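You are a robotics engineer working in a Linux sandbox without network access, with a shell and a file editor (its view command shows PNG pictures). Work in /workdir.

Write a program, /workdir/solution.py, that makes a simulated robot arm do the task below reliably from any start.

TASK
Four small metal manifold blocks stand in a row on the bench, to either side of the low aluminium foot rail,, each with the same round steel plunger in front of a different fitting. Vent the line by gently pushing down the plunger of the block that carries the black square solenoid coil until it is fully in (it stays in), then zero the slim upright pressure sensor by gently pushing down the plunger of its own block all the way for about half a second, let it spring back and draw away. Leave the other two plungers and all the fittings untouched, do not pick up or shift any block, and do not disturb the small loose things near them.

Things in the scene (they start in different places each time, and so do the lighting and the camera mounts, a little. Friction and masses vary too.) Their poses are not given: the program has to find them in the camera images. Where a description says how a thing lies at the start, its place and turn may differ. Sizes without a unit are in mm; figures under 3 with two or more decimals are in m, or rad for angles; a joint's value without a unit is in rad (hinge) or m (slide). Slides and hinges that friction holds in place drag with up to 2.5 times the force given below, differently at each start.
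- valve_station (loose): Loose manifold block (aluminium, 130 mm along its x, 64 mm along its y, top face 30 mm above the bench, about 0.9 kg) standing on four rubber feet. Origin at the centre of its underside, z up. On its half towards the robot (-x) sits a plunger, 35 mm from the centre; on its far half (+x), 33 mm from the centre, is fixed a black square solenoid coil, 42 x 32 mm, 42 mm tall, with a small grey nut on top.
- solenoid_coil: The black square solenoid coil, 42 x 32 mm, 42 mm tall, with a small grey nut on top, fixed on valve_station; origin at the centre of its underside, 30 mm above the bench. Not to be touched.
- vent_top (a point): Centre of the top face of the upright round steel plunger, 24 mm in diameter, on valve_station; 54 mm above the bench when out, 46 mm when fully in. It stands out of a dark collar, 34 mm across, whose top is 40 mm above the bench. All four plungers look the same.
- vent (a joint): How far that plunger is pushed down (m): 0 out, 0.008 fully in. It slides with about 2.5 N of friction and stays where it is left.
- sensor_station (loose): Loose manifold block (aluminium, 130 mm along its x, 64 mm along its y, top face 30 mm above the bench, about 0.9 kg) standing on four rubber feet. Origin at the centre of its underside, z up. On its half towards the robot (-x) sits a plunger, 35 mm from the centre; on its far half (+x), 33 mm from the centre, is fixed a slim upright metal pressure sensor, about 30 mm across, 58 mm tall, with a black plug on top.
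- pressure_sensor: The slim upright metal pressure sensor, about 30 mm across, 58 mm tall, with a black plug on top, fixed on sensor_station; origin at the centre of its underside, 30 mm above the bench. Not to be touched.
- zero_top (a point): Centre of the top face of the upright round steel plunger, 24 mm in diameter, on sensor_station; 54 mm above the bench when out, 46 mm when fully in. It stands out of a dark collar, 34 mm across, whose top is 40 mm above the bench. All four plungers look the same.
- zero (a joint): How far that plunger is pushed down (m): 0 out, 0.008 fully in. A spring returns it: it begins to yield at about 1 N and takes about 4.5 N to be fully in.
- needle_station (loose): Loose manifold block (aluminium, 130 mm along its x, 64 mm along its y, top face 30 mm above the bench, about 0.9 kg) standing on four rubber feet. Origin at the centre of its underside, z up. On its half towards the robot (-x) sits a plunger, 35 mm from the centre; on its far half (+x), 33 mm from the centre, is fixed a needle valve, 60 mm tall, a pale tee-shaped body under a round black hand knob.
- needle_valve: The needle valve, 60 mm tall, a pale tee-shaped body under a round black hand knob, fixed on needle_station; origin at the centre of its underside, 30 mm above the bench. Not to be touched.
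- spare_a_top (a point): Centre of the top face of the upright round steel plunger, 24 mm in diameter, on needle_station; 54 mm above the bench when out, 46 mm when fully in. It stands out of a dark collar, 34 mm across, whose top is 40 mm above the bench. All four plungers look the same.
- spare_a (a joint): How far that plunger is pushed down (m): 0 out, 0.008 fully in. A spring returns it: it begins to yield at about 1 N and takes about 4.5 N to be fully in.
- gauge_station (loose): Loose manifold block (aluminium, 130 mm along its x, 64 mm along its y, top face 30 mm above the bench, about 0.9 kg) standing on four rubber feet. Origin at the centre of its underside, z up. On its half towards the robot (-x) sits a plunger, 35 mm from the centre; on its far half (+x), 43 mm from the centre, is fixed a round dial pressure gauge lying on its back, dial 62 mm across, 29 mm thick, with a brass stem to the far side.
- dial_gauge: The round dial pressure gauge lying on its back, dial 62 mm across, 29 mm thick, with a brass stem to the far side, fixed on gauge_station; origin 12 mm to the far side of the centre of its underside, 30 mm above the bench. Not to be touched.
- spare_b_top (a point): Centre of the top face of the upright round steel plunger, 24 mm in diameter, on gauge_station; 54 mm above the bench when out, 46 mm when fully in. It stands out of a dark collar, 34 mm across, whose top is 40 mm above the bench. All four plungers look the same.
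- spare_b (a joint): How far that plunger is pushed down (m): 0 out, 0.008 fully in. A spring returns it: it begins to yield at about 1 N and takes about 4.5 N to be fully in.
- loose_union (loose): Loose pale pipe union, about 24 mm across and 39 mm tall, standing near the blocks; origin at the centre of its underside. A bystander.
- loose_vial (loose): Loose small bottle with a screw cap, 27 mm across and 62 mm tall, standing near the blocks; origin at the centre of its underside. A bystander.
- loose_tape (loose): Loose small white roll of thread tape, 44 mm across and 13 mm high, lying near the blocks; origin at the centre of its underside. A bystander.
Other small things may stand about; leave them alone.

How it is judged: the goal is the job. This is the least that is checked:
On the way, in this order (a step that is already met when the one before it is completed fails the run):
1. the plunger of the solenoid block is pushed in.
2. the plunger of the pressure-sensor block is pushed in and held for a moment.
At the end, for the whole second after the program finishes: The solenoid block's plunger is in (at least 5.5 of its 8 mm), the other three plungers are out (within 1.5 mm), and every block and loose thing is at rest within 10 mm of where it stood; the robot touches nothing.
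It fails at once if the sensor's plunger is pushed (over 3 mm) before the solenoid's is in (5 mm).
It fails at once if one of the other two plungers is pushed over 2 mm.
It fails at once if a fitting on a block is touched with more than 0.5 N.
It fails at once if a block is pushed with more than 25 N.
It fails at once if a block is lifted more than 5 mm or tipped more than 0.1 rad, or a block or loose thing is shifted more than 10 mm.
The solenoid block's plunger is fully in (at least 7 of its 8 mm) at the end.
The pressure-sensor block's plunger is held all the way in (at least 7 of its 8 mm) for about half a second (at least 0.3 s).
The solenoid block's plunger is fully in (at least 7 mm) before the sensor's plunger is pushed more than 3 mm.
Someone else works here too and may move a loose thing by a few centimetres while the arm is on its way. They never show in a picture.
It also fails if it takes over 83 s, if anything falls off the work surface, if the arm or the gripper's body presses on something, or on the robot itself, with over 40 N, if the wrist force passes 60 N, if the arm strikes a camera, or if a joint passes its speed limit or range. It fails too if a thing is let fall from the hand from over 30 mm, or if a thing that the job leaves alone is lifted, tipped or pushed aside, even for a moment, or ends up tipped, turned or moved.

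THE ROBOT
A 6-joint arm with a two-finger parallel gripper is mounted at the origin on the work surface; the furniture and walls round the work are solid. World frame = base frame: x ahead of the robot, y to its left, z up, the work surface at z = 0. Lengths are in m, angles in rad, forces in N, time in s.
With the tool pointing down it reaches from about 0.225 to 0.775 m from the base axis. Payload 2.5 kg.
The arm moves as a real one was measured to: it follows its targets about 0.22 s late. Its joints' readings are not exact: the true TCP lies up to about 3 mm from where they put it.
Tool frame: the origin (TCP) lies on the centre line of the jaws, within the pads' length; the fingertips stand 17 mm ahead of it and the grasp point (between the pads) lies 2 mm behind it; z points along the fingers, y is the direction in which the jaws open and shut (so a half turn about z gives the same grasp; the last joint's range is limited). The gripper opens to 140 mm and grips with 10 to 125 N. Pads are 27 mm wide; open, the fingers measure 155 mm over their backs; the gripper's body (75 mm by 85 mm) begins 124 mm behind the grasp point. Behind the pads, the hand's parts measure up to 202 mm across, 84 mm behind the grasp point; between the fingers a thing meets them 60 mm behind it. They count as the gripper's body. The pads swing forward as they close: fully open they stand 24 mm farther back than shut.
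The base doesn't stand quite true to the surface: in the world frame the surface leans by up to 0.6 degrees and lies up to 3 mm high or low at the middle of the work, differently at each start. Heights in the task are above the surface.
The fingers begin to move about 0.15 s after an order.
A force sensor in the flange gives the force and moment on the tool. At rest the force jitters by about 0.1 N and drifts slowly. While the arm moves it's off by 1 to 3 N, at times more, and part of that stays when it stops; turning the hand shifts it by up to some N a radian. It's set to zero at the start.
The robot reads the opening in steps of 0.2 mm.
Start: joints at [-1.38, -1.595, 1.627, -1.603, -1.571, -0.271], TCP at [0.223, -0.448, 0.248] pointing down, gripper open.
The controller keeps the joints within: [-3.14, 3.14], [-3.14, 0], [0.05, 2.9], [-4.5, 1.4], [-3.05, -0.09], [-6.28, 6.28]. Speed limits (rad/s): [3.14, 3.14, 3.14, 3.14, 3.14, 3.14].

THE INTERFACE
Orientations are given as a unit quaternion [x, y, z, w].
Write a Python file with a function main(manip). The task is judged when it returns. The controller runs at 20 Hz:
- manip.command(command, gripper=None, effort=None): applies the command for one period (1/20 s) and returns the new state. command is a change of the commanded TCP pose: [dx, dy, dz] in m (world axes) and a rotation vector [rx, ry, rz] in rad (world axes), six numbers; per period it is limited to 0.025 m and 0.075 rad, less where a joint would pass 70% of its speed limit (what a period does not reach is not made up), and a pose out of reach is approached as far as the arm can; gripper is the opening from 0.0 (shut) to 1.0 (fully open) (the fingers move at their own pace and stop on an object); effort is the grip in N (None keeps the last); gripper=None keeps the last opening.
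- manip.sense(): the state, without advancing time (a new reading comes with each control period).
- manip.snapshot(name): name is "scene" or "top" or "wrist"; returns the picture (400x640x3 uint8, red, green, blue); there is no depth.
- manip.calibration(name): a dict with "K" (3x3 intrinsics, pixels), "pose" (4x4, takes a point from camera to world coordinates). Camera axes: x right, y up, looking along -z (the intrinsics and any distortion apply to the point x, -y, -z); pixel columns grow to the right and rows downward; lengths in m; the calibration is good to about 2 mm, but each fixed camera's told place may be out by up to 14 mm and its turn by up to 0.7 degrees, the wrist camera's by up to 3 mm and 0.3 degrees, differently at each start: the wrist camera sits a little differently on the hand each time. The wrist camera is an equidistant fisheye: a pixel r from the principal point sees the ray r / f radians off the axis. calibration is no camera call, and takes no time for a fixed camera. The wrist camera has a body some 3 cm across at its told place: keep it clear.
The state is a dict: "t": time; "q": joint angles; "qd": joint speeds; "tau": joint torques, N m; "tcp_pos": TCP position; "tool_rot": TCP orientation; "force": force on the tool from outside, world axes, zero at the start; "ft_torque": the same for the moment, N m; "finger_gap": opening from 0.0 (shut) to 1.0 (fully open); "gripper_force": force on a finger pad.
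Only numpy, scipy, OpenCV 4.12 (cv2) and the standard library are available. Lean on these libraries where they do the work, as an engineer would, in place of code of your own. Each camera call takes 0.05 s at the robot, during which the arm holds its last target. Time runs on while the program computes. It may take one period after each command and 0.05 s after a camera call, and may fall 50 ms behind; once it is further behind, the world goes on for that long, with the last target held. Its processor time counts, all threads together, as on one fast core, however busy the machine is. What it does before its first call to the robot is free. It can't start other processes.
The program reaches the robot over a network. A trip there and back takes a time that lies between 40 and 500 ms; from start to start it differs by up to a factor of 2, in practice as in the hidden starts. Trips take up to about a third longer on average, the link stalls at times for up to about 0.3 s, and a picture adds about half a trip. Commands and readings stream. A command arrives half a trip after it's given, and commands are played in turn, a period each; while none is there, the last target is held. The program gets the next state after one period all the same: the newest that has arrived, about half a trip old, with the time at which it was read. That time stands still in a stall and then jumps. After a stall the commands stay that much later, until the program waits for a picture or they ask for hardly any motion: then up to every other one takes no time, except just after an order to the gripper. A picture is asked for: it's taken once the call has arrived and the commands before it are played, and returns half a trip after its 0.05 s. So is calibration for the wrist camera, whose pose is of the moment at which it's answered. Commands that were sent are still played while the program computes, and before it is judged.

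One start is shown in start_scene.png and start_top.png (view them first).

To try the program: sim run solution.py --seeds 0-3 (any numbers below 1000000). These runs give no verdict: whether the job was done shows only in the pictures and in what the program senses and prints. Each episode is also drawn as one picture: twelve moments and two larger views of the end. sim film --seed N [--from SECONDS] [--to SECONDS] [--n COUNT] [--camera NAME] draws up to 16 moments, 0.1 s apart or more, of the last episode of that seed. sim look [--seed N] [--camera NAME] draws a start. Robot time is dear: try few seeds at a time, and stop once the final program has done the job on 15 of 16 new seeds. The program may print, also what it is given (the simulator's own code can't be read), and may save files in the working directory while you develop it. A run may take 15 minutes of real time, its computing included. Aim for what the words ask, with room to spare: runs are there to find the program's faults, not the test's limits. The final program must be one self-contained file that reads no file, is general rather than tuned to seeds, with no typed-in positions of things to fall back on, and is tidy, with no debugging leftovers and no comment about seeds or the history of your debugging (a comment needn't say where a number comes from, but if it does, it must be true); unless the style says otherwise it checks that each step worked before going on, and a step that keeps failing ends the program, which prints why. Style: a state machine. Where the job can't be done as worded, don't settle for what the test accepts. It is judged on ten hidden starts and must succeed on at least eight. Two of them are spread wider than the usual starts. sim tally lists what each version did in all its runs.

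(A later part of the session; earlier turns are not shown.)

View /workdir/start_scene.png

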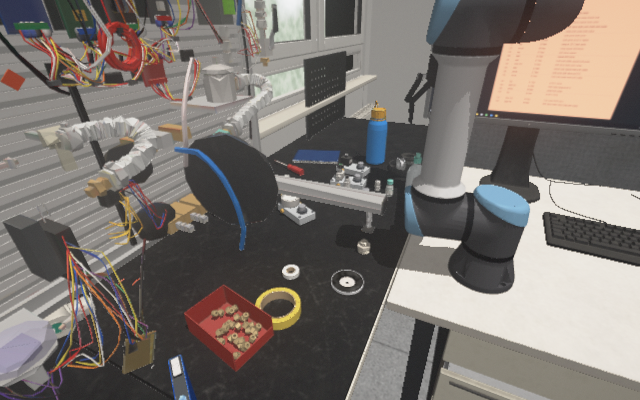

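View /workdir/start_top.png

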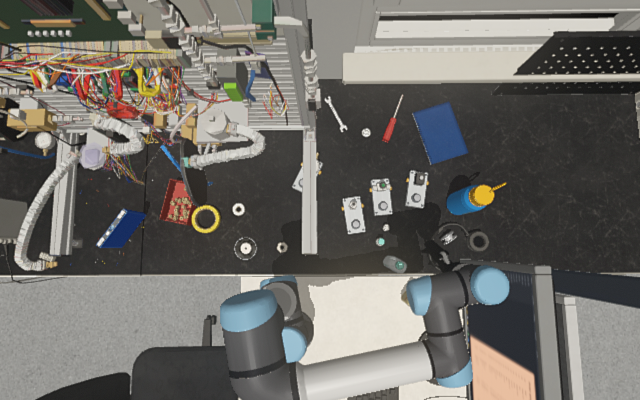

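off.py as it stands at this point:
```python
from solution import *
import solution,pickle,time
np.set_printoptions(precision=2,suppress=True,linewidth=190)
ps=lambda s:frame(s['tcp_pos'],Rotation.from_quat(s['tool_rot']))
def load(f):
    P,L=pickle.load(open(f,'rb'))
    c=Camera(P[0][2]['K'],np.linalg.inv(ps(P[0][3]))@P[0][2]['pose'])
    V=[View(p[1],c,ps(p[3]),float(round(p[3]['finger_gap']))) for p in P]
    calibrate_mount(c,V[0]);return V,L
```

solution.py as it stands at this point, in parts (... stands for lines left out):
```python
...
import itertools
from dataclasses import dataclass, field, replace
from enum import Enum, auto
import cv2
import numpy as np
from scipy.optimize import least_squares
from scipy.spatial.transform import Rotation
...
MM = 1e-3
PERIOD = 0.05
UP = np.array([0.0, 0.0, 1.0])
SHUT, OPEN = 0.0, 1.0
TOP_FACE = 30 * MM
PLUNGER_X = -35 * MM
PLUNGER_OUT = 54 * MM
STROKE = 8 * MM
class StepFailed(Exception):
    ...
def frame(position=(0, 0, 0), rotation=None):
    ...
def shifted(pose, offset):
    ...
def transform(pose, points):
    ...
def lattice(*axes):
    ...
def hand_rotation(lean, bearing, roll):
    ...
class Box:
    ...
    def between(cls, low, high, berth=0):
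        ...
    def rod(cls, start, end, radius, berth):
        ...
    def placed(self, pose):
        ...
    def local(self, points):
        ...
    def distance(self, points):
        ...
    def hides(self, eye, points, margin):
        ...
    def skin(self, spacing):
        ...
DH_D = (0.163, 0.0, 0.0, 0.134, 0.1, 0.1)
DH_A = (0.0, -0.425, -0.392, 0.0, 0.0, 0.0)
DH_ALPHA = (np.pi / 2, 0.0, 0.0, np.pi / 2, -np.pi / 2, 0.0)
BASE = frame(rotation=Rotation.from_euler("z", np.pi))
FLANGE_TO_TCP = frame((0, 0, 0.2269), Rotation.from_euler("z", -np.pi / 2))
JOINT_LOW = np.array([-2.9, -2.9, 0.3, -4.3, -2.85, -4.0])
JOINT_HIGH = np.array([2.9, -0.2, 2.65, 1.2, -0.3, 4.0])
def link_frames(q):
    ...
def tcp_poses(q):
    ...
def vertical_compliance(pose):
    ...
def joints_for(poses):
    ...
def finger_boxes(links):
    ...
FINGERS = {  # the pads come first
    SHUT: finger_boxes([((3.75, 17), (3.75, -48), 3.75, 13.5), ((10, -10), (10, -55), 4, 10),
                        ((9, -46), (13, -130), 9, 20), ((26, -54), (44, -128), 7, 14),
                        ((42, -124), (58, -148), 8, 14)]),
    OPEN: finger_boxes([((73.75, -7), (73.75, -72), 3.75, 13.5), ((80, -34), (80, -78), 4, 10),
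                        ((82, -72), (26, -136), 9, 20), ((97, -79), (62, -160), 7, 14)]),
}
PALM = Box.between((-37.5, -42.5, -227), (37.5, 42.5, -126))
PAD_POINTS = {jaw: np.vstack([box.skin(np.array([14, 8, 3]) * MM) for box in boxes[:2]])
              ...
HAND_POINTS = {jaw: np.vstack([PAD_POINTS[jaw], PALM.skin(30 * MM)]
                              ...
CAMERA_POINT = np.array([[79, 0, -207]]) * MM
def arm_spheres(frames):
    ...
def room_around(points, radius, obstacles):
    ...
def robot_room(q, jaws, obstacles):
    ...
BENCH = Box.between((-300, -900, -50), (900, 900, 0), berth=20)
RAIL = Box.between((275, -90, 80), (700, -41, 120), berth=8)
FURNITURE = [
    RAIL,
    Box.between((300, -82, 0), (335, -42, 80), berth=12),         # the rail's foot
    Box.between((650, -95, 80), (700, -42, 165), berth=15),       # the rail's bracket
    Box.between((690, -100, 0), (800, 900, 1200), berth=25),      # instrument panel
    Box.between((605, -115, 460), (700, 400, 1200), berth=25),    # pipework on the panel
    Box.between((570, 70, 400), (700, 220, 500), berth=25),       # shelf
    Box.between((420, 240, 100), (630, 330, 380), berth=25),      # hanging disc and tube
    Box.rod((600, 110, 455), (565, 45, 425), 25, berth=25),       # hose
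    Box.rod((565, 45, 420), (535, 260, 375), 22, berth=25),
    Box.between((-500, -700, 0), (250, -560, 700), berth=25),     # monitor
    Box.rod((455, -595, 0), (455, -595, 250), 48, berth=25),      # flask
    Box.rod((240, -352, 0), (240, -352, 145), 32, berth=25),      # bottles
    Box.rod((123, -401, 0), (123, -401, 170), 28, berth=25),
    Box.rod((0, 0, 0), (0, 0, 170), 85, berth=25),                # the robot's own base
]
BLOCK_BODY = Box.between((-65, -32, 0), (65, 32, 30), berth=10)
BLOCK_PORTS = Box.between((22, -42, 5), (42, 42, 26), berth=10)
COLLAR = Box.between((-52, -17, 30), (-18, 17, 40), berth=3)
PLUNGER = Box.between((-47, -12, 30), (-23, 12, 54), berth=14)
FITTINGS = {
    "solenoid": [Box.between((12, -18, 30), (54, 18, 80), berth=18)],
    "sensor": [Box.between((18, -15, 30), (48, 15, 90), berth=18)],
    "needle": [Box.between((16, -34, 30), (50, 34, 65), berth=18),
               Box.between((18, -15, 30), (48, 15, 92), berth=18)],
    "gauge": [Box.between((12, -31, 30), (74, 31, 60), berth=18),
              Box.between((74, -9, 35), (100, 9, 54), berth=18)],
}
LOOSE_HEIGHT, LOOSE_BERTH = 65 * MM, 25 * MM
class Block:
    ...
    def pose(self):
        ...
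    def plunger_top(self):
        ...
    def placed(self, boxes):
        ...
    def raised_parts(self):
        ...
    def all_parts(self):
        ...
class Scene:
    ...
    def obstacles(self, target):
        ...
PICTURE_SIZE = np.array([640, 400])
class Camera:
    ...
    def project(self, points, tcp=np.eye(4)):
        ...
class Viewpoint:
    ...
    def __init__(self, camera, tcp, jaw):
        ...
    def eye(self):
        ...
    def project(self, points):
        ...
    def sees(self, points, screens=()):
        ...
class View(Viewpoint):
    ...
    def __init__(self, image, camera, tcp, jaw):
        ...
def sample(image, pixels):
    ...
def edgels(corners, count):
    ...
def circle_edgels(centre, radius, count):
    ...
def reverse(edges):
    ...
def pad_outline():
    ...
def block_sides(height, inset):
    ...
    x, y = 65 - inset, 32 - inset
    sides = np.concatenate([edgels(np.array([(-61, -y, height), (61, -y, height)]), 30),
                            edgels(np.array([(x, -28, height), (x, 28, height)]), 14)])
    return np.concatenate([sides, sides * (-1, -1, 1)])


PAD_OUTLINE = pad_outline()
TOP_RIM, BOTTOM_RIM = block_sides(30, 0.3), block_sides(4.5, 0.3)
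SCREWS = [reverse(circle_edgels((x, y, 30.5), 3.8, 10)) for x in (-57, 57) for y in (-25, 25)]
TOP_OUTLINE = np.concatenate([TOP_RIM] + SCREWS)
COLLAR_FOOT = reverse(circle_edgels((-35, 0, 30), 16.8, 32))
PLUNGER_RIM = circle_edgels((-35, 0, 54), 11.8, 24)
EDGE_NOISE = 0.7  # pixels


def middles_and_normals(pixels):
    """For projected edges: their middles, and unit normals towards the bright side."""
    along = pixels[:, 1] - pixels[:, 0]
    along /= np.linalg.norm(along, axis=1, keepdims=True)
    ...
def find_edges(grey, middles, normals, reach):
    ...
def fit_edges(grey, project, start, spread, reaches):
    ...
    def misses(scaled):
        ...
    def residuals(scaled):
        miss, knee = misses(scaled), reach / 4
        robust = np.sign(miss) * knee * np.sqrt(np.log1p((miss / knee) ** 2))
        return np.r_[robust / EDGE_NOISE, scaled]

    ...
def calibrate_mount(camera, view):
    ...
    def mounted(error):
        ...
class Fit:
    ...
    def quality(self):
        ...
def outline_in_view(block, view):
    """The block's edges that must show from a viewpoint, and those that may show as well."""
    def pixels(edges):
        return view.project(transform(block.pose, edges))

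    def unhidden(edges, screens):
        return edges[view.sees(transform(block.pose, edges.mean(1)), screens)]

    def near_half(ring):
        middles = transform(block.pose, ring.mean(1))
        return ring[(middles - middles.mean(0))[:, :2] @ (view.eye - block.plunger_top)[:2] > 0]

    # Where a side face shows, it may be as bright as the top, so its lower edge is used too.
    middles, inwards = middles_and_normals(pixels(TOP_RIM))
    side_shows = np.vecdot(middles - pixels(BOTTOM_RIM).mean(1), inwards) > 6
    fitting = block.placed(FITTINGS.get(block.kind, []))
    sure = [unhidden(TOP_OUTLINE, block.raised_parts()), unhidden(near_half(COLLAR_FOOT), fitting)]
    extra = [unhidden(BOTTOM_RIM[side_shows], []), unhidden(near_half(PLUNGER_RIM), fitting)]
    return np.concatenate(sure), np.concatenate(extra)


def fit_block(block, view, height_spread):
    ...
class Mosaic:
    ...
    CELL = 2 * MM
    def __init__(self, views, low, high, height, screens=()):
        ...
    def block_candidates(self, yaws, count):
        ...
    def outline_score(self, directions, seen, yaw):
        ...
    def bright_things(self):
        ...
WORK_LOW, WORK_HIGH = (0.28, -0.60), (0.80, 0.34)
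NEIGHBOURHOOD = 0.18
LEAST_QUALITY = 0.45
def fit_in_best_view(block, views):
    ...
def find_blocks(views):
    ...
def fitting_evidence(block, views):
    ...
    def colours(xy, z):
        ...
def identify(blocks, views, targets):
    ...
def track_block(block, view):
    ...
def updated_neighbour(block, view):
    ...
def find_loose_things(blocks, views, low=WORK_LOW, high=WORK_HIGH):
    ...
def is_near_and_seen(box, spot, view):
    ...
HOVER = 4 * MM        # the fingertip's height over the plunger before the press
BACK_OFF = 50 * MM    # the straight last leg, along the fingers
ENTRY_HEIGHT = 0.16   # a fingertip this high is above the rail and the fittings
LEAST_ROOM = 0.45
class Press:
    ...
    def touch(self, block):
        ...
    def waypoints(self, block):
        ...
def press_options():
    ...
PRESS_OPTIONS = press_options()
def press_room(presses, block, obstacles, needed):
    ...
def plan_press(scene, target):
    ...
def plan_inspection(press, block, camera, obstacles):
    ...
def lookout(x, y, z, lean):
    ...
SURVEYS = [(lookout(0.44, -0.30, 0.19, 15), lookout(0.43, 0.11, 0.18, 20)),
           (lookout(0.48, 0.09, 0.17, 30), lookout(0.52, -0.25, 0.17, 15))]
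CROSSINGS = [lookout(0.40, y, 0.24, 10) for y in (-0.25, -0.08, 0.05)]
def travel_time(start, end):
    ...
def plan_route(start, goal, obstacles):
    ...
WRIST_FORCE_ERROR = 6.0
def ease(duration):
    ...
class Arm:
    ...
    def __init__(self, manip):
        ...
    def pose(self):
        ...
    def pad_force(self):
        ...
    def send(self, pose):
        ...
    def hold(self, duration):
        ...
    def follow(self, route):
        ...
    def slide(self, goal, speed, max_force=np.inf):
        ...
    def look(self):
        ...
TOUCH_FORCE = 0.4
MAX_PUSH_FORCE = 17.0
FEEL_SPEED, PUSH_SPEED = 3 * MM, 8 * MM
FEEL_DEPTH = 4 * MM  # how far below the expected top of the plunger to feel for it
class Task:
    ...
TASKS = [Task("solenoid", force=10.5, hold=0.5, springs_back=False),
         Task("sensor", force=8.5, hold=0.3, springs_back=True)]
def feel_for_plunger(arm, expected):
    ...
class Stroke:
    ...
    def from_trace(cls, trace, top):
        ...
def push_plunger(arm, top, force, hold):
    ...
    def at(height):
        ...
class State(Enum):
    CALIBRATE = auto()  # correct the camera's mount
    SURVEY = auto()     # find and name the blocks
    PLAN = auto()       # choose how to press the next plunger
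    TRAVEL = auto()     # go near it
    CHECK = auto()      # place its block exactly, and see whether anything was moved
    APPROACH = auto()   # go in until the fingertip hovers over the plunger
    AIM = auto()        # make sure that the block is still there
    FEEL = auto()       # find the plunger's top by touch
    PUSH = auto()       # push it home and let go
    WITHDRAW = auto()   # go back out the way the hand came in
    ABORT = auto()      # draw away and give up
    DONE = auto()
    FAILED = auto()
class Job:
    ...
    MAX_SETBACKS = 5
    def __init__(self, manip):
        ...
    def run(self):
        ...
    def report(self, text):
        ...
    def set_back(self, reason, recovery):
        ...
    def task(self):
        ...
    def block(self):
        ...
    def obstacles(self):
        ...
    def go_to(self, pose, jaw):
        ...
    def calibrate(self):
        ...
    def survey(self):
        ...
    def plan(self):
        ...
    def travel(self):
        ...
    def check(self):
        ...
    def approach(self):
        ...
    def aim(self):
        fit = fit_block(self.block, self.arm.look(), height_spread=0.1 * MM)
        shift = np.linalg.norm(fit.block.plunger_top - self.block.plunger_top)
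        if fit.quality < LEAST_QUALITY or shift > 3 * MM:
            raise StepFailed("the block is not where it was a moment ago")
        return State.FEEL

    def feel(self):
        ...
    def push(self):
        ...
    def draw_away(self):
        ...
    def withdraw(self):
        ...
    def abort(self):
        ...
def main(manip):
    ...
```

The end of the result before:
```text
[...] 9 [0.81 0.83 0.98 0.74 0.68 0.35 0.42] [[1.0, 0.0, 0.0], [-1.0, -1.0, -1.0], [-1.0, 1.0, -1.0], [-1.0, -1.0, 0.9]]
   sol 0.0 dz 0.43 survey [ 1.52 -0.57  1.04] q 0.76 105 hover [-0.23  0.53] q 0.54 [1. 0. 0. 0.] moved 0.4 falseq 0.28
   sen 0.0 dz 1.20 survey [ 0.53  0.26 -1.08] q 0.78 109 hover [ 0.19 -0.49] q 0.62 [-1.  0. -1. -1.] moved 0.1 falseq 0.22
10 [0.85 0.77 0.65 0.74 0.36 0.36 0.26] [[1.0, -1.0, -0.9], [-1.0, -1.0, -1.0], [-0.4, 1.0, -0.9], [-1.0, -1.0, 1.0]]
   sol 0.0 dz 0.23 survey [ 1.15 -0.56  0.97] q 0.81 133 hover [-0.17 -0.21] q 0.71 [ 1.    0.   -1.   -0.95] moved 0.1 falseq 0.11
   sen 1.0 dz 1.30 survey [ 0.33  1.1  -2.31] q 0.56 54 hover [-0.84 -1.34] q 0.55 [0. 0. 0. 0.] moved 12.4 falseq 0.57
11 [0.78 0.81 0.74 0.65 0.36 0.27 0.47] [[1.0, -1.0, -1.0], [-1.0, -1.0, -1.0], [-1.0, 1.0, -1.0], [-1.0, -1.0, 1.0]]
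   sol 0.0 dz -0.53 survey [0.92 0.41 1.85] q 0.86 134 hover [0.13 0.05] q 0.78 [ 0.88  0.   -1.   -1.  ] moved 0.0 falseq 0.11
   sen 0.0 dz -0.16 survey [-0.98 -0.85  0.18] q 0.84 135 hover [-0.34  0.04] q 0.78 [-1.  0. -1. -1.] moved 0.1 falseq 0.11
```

```bash
cd /workdir; sed -i 's/if fit.quality < LEAST_QUALITY or shift > 3 \* MM:/if fit.quality < 0.8 * LEAST_QUALITY or shift > 3 * MM:/' solution.py; cat solution.py hook.py > dev.py; sim run dev.py --seeds 10,25,21,29,17,100,101,102 | grep -v -e drawn -e 'block at' -e printed
```

```text
seed 10: ran (42.18 s, 3.57 s of it while the program computed)
  peaks (forces smoothed over 0.04 s; joint_speed as a share of its limit): {'wrist_N': 14.43, 'joint_speed': 0.31}
      7.6 s  pressing the solenoid block's plunger with shut fingers, 0 degrees from upright
       dz -0.17 mm room 1.25 [ 0.5383 -0.1802  0.0565]
     22.8 s  pushed 8.2 mm with up to 13.1 N, fully in for 1.07 s, followed the finger back to 8.0 mm
     24.9 s  pressing the sensor block's plunger with one finger, 65 degrees from upright
       dz 3.04 mm room 0.45 [ 0.5508 -0.069   0.0533]
     37.7 s  pushed 8.4 mm with up to 6.4 N, fully in for 0.75 s, followed the finger back to 0.3 mm
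     40.4 s  the job is done
    saved d/r014.pk
seed 25: ran (40.83 s, 2.63 s of it while the program computed)
  peaks (forces smoothed over 0.04 s; joint_speed as a share of its limit): {'wrist_N': 15.74, 'joint_speed': 0.22}
      7.8 s  pressing the solenoid block's plunger with shut fingers, 0 degrees from upright
       dz -0.67 mm room 1.60 [ 0.363  -0.2257  0.0579]
     22.2 s  pushed 8.2 mm with up to 14.5 N, fully in for 0.99 s, followed the finger back to 8.0 mm
     24.4 s  pressing the sensor block's plunger with shut fingers, 30 degrees from upright
       dz -0.56 mm room 1.28 [0.5651 0.066  0.0549]
     36.6 s  pushed 8.5 mm with up to 9.5 N, fully in for 0.80 s, followed the finger back to 0.2 mm
     38.9 s  the job is done
    saved d/r013.pk
seed 21: ran (42.06 s, 4.83 s of it while the program computed)
  peaks (forces smoothed over 0.04 s; joint_speed as a share of its limit): {'wrist_N': 13.27, 'joint_speed': 0.28}
      7.0 s  pressing the solenoid block's plunger with shut fingers, 0 degrees from upright
       dz -0.24 mm room 1.60 [ 0.4609 -0.1554  0.058 ]
     20.7 s  pushed 8.3 mm with up to 12.2 N, fully in for 1.01 s, followed the finger back to 8.0 mm
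     22.9 s  pressing the sensor block's plunger with one finger, 70 degrees from upright
     27.3 s  the way in is too tight
     27.3 s  pressing the sensor block's plunger with one finger, 70 degrees from upright
       dz 3.46 mm room 0.47 [ 0.4989 -0.0645  0.0521]
     37.7 s  pushed 8.6 mm with up to 7.9 N, fully in for 0.86 s, followed the finger back to 0.3 mm
     40.4 s  the job is done
    saved d/r015.pk
seed 29: ran (40.6 s, 2.54 s of it while the program computed)
  peaks (forces smoothed over 0.04 s; joint_speed as a share of its limit): {'wrist_N': 11.25, 'joint_speed': 0.32}
      7.7 s  pressing the solenoid block's plunger with one finger, 45 degrees from upright
       dz -1.78 mm room 1.29 [ 0.4292 -0.0932  0.0576]
     22.2 s  pushed 8.4 mm with up to 10.9 N, fully in for 1.02 s, followed the finger back to 8.0 mm
     24.6 s  pressing the sensor block's plunger with shut fingers, 0 degrees from upright
       dz -0.28 mm room 1.60 [ 0.3713 -0.3815  0.0595]
     36.7 s  pushed 8.3 mm with up to 7.4 N, fully in for 0.70 s, followed the finger back to 0.1 mm
     38.8 s  the job is done
    saved d/r012.pk
seed 17: ran (43.27 s, 2.65 s of it while the program computed)
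  peaks (forces smoothed over 0.04 s; joint_speed as a share of its limit): {'wrist_N': 9.95, 'joint_speed': 0.3}
      7.8 s  pressing the solenoid block's plunger with shut fingers, 20 degrees from upright
       dz -1.25 mm room 1.22 [0.4625 0.168  0.0599]
     22.2 s  pushed 8.6 mm with up to 8.9 N, fully in for 1.02 s, followed the finger back to 8.0 mm
     24.4 s  pressing the sensor block's plunger with one finger, 70 degrees from upright
       dz 0.68 mm room 1.28 [ 0.4452 -0.0854  0.0555]
     38.7 s  pushed 8.4 mm with up to 6.7 N, fully in for 0.78 s, followed the finger back to 0.0 mm
     41.4 s  the job is done
    saved d/r017.pk
seed 100: ran (41.82 s, 2.59 s of it while the program computed)
  peaks (forces smoothed over 0.04 s; joint_speed as a share of its limit): {'wrist_N': 12.35, 'joint_speed': 0.33}
      8.1 s  pressing the solenoid block's plunger with shut fingers, 10 degrees from upright
       dz 0.15 mm room 1.45 [0.4688 0.1126 0.0545]
     22.0 s  pushed 8.4 mm with up to 11.0 N, fully in for 1.07 s, followed the finger back to 8.0 mm
     24.2 s  pressing the sensor block's plunger with shut fingers, 10 degrees from upright
       dz 0.83 mm room 1.60 [ 0.5931 -0.1711  0.0534]
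     37.7 s  pushed 8.4 mm with up to 6.8 N, fully in for 0.71 s, followed the finger back to 0.0 mm
     39.9 s  the job is done
    saved d/r018.pk
seed 101: ran (40.05 s, 2.47 s of it while the program computed)
  peaks (forces smoothed over 0.04 s; joint_speed as a share of its limit): {'wrist_N': 16.51, 'joint_speed': 0.24}
      7.5 s  pressing the solenoid block's plunger with shut fingers, 30 degrees from upright
       dz -1.31 mm room 1.06 [ 0.5098 -0.0191  0.0541]
     21.5 s  pushed 8.5 mm with up to 13.5 N, fully in for 1.15 s, followed the finger back to 8.0 mm
     23.8 s  pressing the sensor block's plunger with shut fingers, 0 degrees from upright
       dz 0.32 mm room 1.60 [ 0.4674 -0.1492  0.0534]
     36.2 s  pushed 8.3 mm with up to 8.4 N, fully in for 0.72 s, followed the finger back to 0.1 mm
     38.3 s  the job is done
    saved d/r016.pk
seed 102: ran (42.27 s, 3.31 s of it while the program computed)
  peaks (forces smoothed over 0.04 s; joint_speed as a share of its limit): {'wrist_N': 14.0, 'joint_speed': 0.23}
      7.8 s  pressing the solenoid block's plunger with shut fingers, 0 degrees from upright
       dz -0.65 mm room 1.60 [ 0.5509 -0.2207  0.0538]
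     22.8 s  pushed 8.2 mm with up to 12.7 N, fully in for 1.02 s, followed the finger back to 8.0 mm
     25.0 s  pressing the sensor block's plunger with one finger, 55 degrees from upright
       dz -0.17 mm room 1.05 [ 0.6275 -0.0959  0.0538]
     37.8 s  pushed 8.5 mm with up to 9.0 N, fully in for 0.83 s, followed the finger back to 0.3 mm
     40.4 s  the job is done
    saved d/r019.pk
8 run
```

```bash
cd /workdir; cat > t18.py <<'E'
from off import *
rows=[]
for f,k,ids in (('d/r014.pk','sensor',(5,6)),('d/r015.pk','sensor',(5,6,7)),('d/r012.pk','solenoid',(3,4))):
  V,L=load(f);B=identify(find_blocks(V[1:3]),V[1:3],['solenoid','sensor']);print({k:b.place*1e3 for k,b in B.items()});b=B[k];print(b.plunger_top*1e3)
  row=[]
  for i in ids:
    v=V[i];ft=track_block(b,v) if i!=ids[-1] else fit_block(b,v,1e-4);b=ft.block;print(i,v.eye,b.plunger_top*1e3,ft.found,ft.sure,ft.extra,fit_block(b,v,.02).block.plunger_top*1e3)
    su,ex=outline_in_view(b,v);m=v.project(transform(b.pose,su.mean(1)))
    c=np.minimum(np.maximum(m.mean(0).astype(int)-[80,80],0),[480,240])
    im=cv2.resize(v.colour[c[1]:c[1]+160,c[0]:c[0]+160,::-1].astype('u1'),None,fx=4,fy=4,interpolation=cv2.INTER_CUBIC)
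    for a in m: cv2.circle(im,((a-c+.5)*4).astype(int),1,(0,0,255),-1)
    for a in v.project(transform(b.pose,ex.mean(1))): cv2.circle(im,((a-c+.5)*4).astype(int),1,(0,255,0),-1)
    row.append(im)
  rows.append(np.hstack((row+[row[0]*0])[:3]))
cv2.imwrite('m.png',np.vstack(rows))
E
python3 t18.py
```

View /workdir/m.png

```text
{'needle': array([ 591.49, -337.24,    1.83, -270.15]), 'sensor': array([580.6 , -50.26,   0.39, 714.39]), 'gauge': array([541.79, 121.51,   1.44, 708.37]), 'solenoid': array([ 572.08, -182.28,    1.14,  -72.43])}
[554.16 -73.19  54.39]
5 [ 0.63 -0.42  0.31] [550.95 -69.16  53.45] 97 90 56 [550.27 -66.94  51.19]
6 [ 0.63 -0.22  0.21] [550.96 -71.93  53.45] 35 36 30 [552.21 -74.42  57.5 ]
{'needle': array([ 578.2 , -307.85,    4.11,  369.53]), 'solenoid': array([ 488.39, -175.83,    2.03, -612.55]), 'sensor': array([ 526.01,  -81.04,    1.09, -609.81]), 'gauge': array([ 452.39, -463.21,    2.54, -169.84])}
[497.32 -60.99  55.09]
5 [0.44 0.19 0.3 ] [498.88 -64.49  51.54] 106 83 55 [499.19 -65.13  50.95]
6 [0.44 0.19 0.3 ] [498.92 -64.47  52.1 ] 111 84 55 [499.02 -64.6   52.11]
7 [0.48 0.12 0.2 ] [499.26 -64.56  52.1 ] 51 62 35 [499.19 -64.23  52.6 ]
{'solenoid': array([ 459.91, -101.69,    1.19, -257.84]), 'sensor': array([ 410.25, -388.6 ,    4.32, -183.62]), 'gauge': array([506.44, 145.75,   1.46, 449.88]), 'needle': array([ 473.5 , -286.03,    4.4 , -292.67])}
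[426.07 -92.76  55.19]
3 [ 0.51 -0.24  0.35] [429.18 -93.16  57.62] 85 95 19 [429.23 -93.36  58.19]
4 [ 0.51 -0.18  0.25] [428.84 -92.77  57.63] 42 69 0 [428.83 -93.16  58.78]
```

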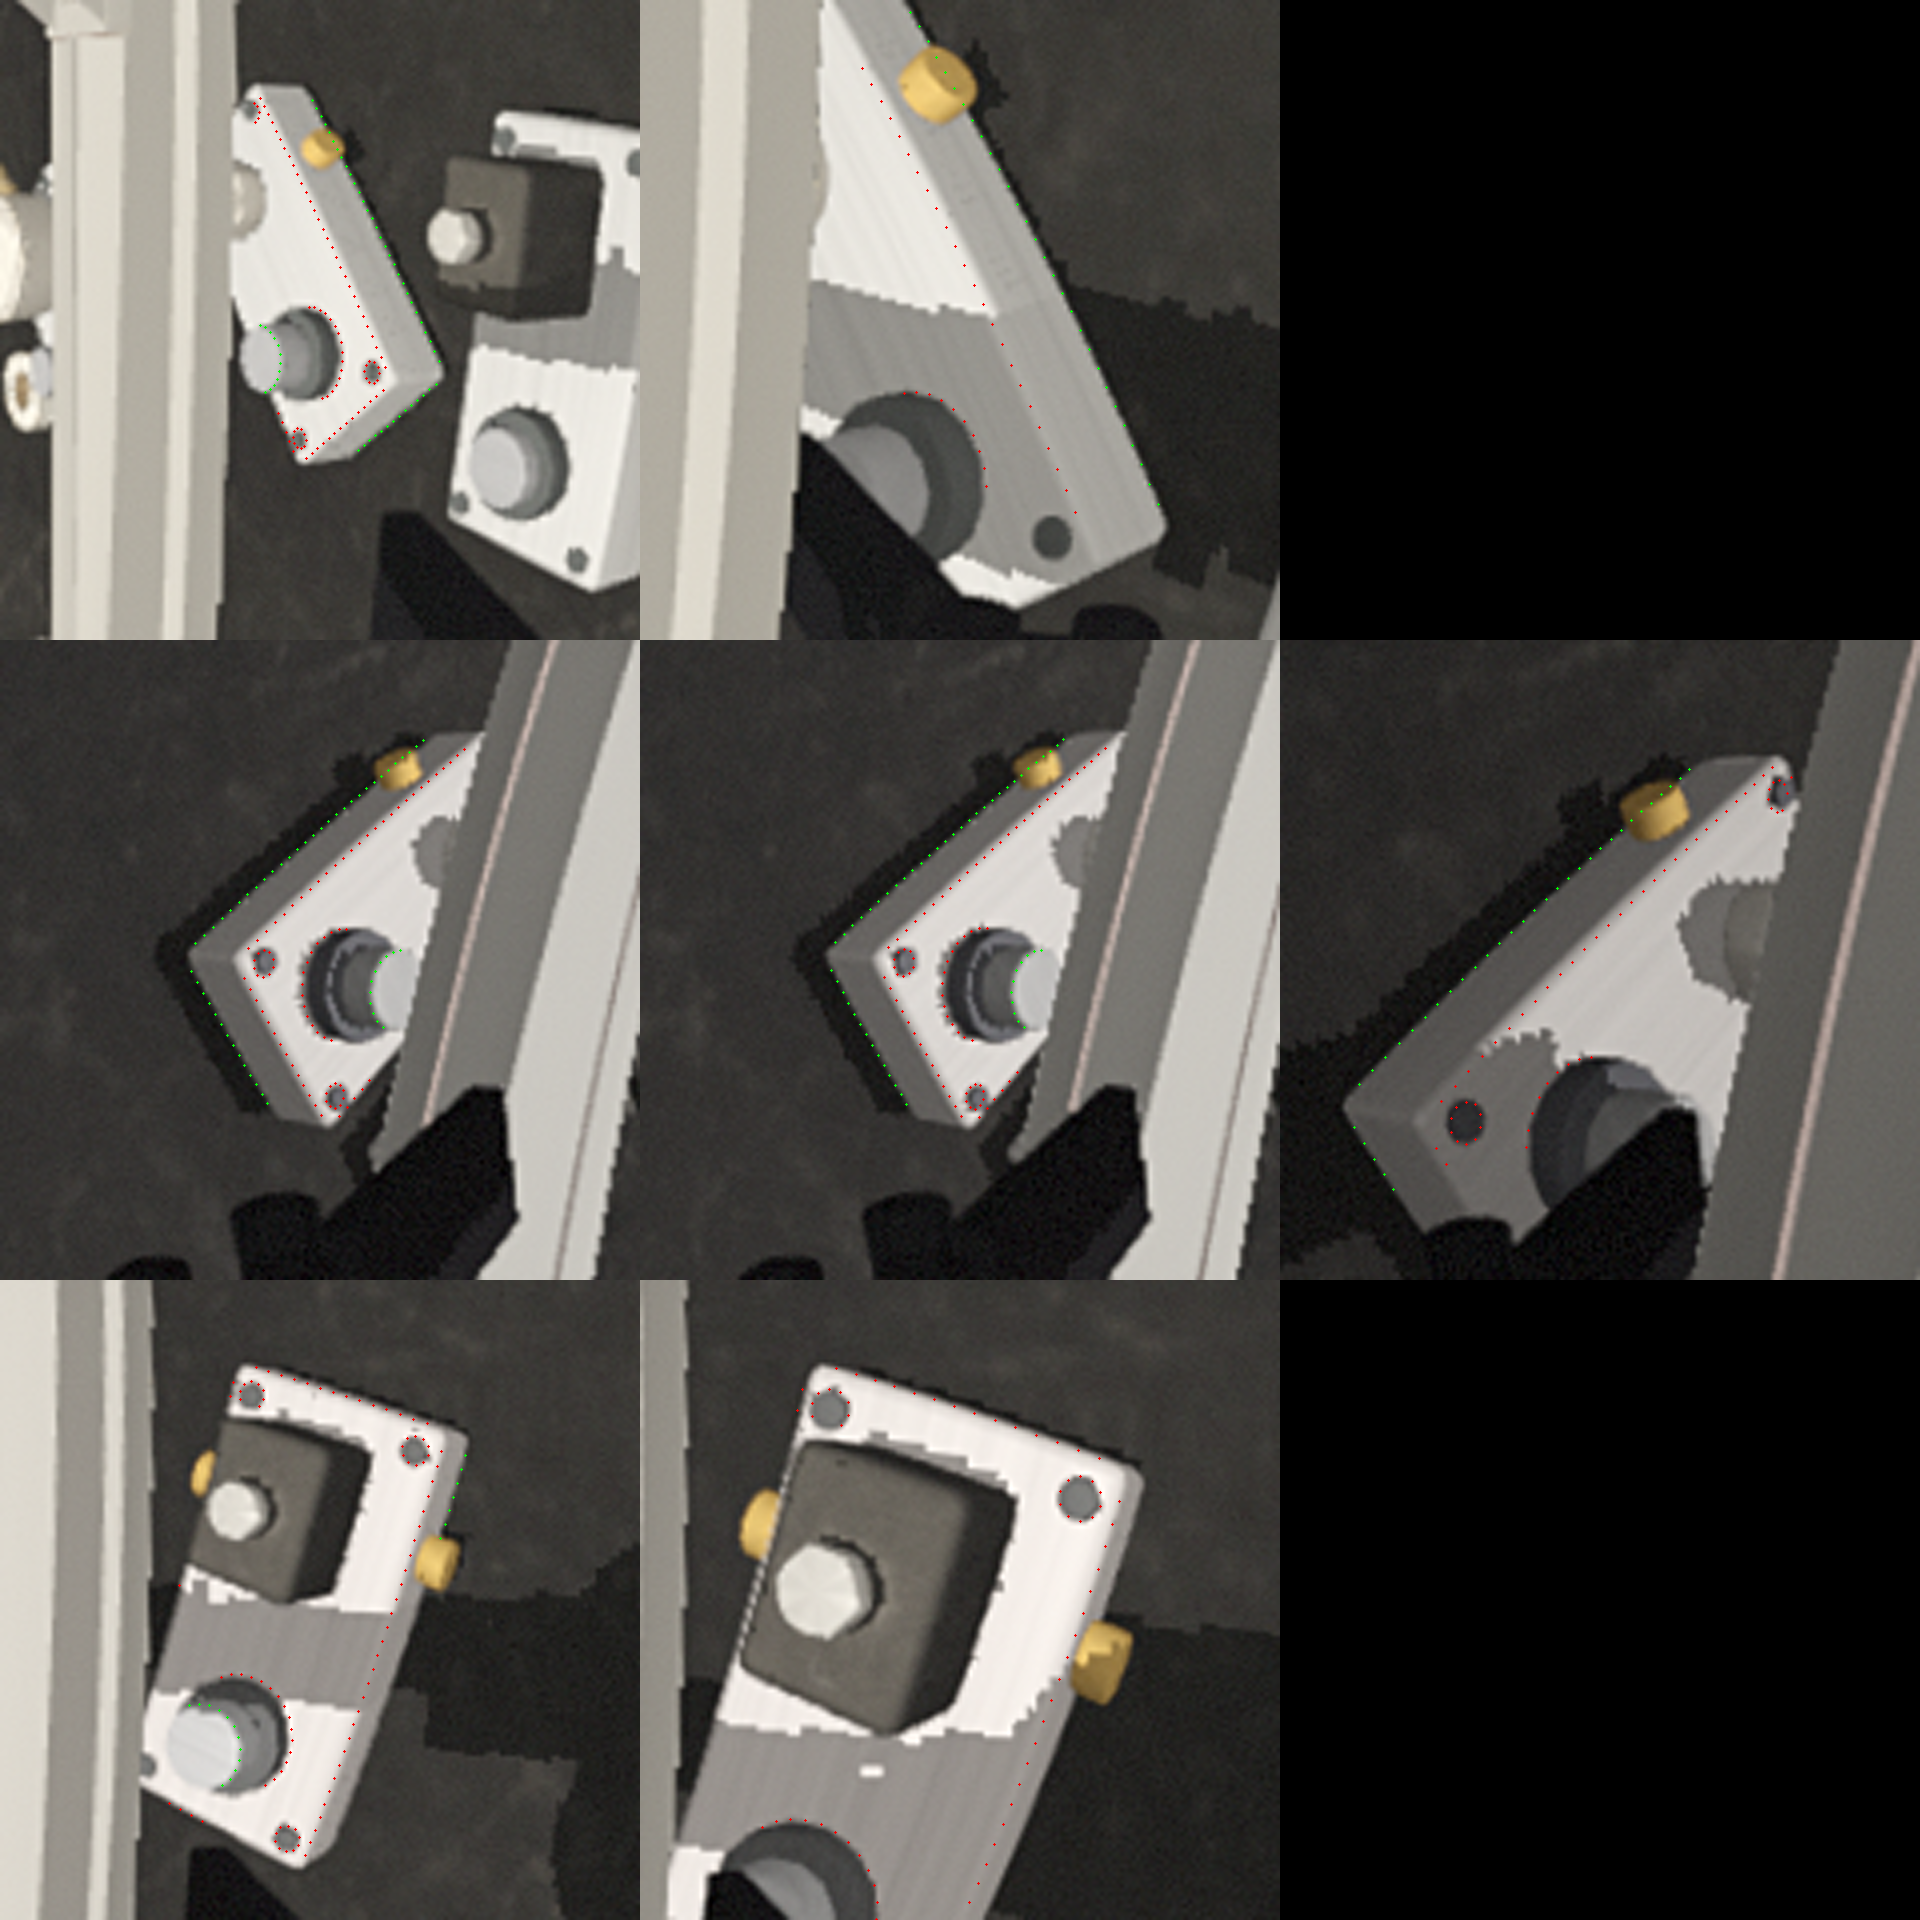

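```bash
cd /workdir; cat > mk.py <<'E'
from off import *
from multiprocessing import Pool
def one(n):
  V,L=load('d/r%03d.pk'%n);e=(3,6) if n==0 else (5,7) if n==7 else (3,6) if n==15 else (3,5)
  if len(V)!=7 and n not in(0,7,15): return []
  vs=V[1:3];B=identify(find_blocks(vs),vs,['solenoid','sensor']);out=[]
  t=np.array([l[0]['t'] for l in L]);F=np.array([2*l[0]['gripper_force'] for l in L]);on=np.flatnonzero(F>.4)
  for k,i,g in zip(('solenoid','sensor'),e,np.split(on,np.flatnonzero(np.diff(t[on])>6)+1)):
    if n==10 and k=='sensor': continue
    st=L[g[0]-1][0];jaw=float(round(st['finger_gap']));tip=transform(ps(st),PAD_POINTS[jaw])[:,2].min()
    out.append(dict(n=n,k=k,jaw=jaw,B=B,b=track_block(B[k],V[i]).block,v=V[i],h=V[i+1],z=tip-.054,lean=np.degrees(np.arccos(min(1,-ps(st)[2,2])))))
  return out
import sys
pickle.dump(sum(Pool(4).map(one,range(int(sys.argv[1]))),[]),open('d/set.pk','wb'))
E
cat > cal.py <<'E'
from off import *
D=pickle.load(open('d/set.pk','rb'))
names='topfar topnear botz botin collar plung screwz screwx screwy screwr'.split()
def model(g,shows):
    top=np.where(shows[:,None,None],block_sides(30,g[1]),block_sides(30,g[0]))
    return np.concatenate([top,block_sides(g[2],g[3]),reverse(circle_edgels((-35,0,30),g[4],32)),circle_edgels((-35,0,54),g[5],24)]+[reverse(circle_edgels((x*g[7],y*g[8],g[6]),g[9],10)) for x in(-1,1) for y in(-1,1)])
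g=np.array([.3,.3,4.5,.3,16.8,11.8,30.5,57,25,3.8]);g0=g.copy()
items=[]
for d in D:
  for v in (d['v'],d['h']):
    b=d['b'];pl=b.place.copy();c=transform(b.pose,np.array([[0,0,.03]]))[0];ray=c-v.eye;pl[:3]+=ray/ray[2]*(d['z']-pl[2])
    al=np.concatenate(outline_in_view(b,v));M=model(g,np.zeros(88,bool));m=np.array([np.abs(al-e).max((1,2)).min()<1e-9 for e in M])
    mi,inw=middles_and_normals(v.project(transform(b.pose,TOP_RIM)));sh=np.vecdot(mi-v.project(transform(b.pose,BOTTOM_RIM)).mean(1),inw)>1.5
    items.append([v,pl,m,sh])
for it in range(8):
    H=np.diag(1/np.array([1,1,2,1,1,1,1,1,1,1.])**2);r=H@(g0-g)
    for v,pl,m,sh in items:
        f=lambda g,pl:v.project(transform(Block(pl).pose,model(g,sh)[m]))
        mi,n=middles_and_normals(f(g,pl));fd,cl=find_edges(v.grey,mi,n,2.5 if it<4 else 1.5);e=np.vecdot(fd-mi,n);w=cl/np.sqrt(1+(e/(1 if it<3 else .4))**2)
        Jp=np.array([np.vecdot(f(g,pl+np.eye(4)[k]*1e-4).mean(1)-mi,n)/1e-4 for k in(0,1,3)]).T*w[:,None]
        Jg=np.array([np.vecdot(f(g+np.eye(10)[k]*.1,pl).mean(1)-mi,n)/.1 for k in range(10)]).T*w[:,None]
        Pi=np.linalg.pinv(Jp);pl[[0,1,3]]+=Pi@(e*w);Q=Jg-Jp@(Pi@Jg);H+=Q.T@Q;r+=Q.T@(e*w)
    if it>1: g=g+np.linalg.solve(H,r)
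print(dict(zip(names,g.round(2).tolist())))
E
export OMP_NUM_THREADS=1; python3 mk.py 20 && python3 cal.py
```

```text
{'topfar': 0.34, 'topnear': 0.03, 'botz': 5.94, 'botin': 0.53, 'collar': 16.16, 'plung': 11.57, 'screwz': 31.42, 'screwx': 56.87, 'screwy': 24.84, 'screwr': 3.82}
```

```bash
cd /workdir; python3 - <<'E'
s=open('solution.py').read()
def rep(a,b):
    global s
    assert s.count(a)==1,a
    s=s.replace(a,b)
def cut(a,b,new):
    global s
    i=s.index(a);j=s.index(b,i);s=s[:i]+new+s[j:]
cut("TOP_RIM, BOTTOM_RIM =","EDGE_NOISE",'''# A block's edges where they show in pictures, which chamfers put a little off the stated sizes.
FAR_RIM, NEAR_RIM, BOTTOM_RIM = block_sides(30, 0.35), block_sides(30, 0), block_sides(6, 0.5)
SCREWS = np.concatenate([reverse(circle_edgels((x, y, 31.4), 3.8, 10))
                         for x in (-56.9, 56.9) for y in (-24.85, 24.85)])
TOP_OUTLINE = np.concatenate([FAR_RIM, SCREWS])
COLLAR_FOOT = reverse(circle_edgels((-35, 0, 30), 16.2, 32))
PLUNGER_RIM = circle_edgels((-35, 0, 54), 11.6, 24)
''')
cut("    middles, inwards = middles_and","    return np.concatenate(sure)",'''    middles, inwards = middles_and_normals(pixels(NEAR_RIM))
    side_width = np.vecdot(middles - pixels(BOTTOM_RIM).mean(1), inwards)
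    top = np.concatenate([NEAR_RIM[side_width > 1.5], FAR_RIM[side_width <= 1.5], SCREWS])
    fitting = block.placed(FITTINGS.get(block.kind, []))
    sure = [unhidden(top, block.raised_parts()), unhidden(near_half(COLLAR_FOOT), fitting)]
    extra = [unhidden(BOTTOM_RIM[side_width > 6], []), unhidden(near_half(PLUNGER_RIM), fitting)]
''')
open('solution.py','w').write(s)
E
cat > ev.py <<'E'
from off import *
D=pickle.load(open('d/set.pk','rb'));R=[]
def joint(b,vs,hs):
    E=[np.concatenate(outline_in_view(b,v)) for v in vs];best=np.zeros(4);sp=np.array([.005,.005,hs,.1])
    pr=lambda x:[v.project(transform(Block(b.place+x*sp).pose,e)) for v,e in zip(vs,E)]
    for reach in (4,2.5,1.5):
        mn=[middles_and_normals(p) for p in pr(best)];fc=[find_edges(v.grey,*m,reach) for v,m in zip(vs,mn)]
        f=np.concatenate([a[0] for a in fc]);c=np.concatenate([a[1] for a in fc]);n=np.concatenate([a[1] for a in mn])
        def res(x):
            m=np.vecdot(np.concatenate(pr(x)).mean(1)-f,n)[c];k=reach/4
            return np.r_[np.sign(m)*k*np.sqrt(np.log1p((m/k)**2))/.7,x]
        best=least_squares(res,best,max_nfev=10).x
    return Block(b.place+best*sp,b.kind)
for d in D:
    b0=d['B'][d['k']];b=track_block(b0,d['v']).block;b1=fit_block(b0,d['v'],.002).block;j=joint(b,[d['v'],d['h']],.003)
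    R.append([d['n'],d['jaw'],d['lean'],*(1e3*(d['z']-x) for x in (b0.place[2],np.median([o.place[2] for o in d['B'].values()]),b.place[2],b1.place[2],j.place[2]))])
R=np.array(R);R=R[np.argsort(R[:,2]+R[:,1]*100)];print(R)
for j in (0,1): print(R[R[:,1]==j].mean(0),R[R[:,1]==j].std(0))
E
python3 mk.py 20; python3 ev.py
```

```text
[[ 6.    0.    0.   -1.53 -0.89 -0.64 -0.95 -0.33]
 [ 5.    0.    0.   -0.49  0.43 -0.66 -0.72 -0.09]
 [ 7.    0.    0.    0.83  1.5  -0.62 -0.21 -0.29]
 [ 8.    0.    0.    1.03  0.04 -0.62 -0.35 -0.77]
 [10.    0.    0.    1.74  1.04  0.57  0.72  0.61]
 [11.    0.    0.    2.31  0.3  -0.07  0.14  0.11]
 [14.    0.    0.    1.74  1.02 -0.06  0.21  0.26]
 [ 1.    0.    0.    0.83  1.06 -0.16  0.03  0.12]
 [15.    0.    0.    1.8   1.34  0.11  0.46  0.36]
 [19.    0.    0.    0.13  0.18 -0.54 -0.26 -0.12]
 [12.    0.    0.   -0.    2.18 -0.07 -0.09  0.17]
 [ 3.    0.    0.    0.8   0.16  0.13  0.45  0.52]
 [ 0.    0.    0.    1.02  0.46 -0.17 -0.07 -0.03]
 [ 8.    0.    0.    1.94  0.16 -0.52 -0.12 -0.19]
 [16.    0.    0.    1.21 -0.81  0.57  0.57  0.09]
 [11.    0.    0.    0.53  0.74  0.02  0.14  0.51]
 [13.    0.    0.    0.76  1.53 -0.72 -0.46 -0.02]
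 [ 4.    0.    0.    1.27  0.58 -0.46  0.11  0.37]
 [ 9.    0.   10.   -0.02 -0.35  1.18  0.95  0.62]
 [18.    0.   10.    2.03  0.3   1.17  1.24  1.38]
 [18.    0.   10.    0.02  0.74  0.48  0.42  0.74]
 [17.    0.   20.   -0.19  2.07 -1.54 -1.08 -0.78]
 [ 4.    0.   20.   -0.74 -1.29 -0.25 -0.32 -0.06]
 [ 2.    0.   20.   -0.71 -1.02  0.36 -0.11  0.13]
 [ 7.    0.   30.   -0.76 -1.43 -0.77 -0.71  0.17]
 [13.    0.   30.   -0.59 -1.36 -0.8  -0.79 -0.02]
 [16.    0.   30.   -1.21 -1.72 -0.4  -0.65 -0.36]
 [ 3.    0.   40.   -0.83  0.71  0.9  -0.03 -0.2 ]
 [ 9.    0.   40.    1.87 -0.11 -0.06  0.49  0.44]
 [ 1.    1.   40.    2.21  0.57  0.32  0.94 -0.24]
 [12.    1.   45.    0.33 -1.22 -1.49 -0.84 -1.15]
 [19.    1.   55.    1.64  0.76 -0.71 -0.4  -0.11]
 [ 0.    1.   55.   -0.48  0.5   0.65  0.47  1.62]
 [ 5.    1.   60.   -0.14 -1.07 -0.24 -0.32  0.12]
 [14.    1.   65.    1.57  1.07  0.19  0.7  -1.75]
 [ 6.    1.   65.    2.42  0.69 -0.16  0.48  0.52]
 [17.    1.   70.   -0.13 -0.37 -0.2  -0.21  0.4 ]
 [15.    1.   70.   -0.21 -0.84 -0.43 -0.41  2.44]
 [ 2.    1.   80.    0.82  0.27 -0.61 -0.44  0.  ]]
[ 9.62  0.    8.97  0.51  0.26 -0.13 -0.03  0.12] [ 5.49  0.   13.22  1.07  1.02  0.62  0.55  0.44]
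[ 9.1   1.   60.5   0.8   0.03 -0.27 -0.    0.18] [ 6.73  0.   11.5   1.03  0.79  0.57  0.56  1.15]
```

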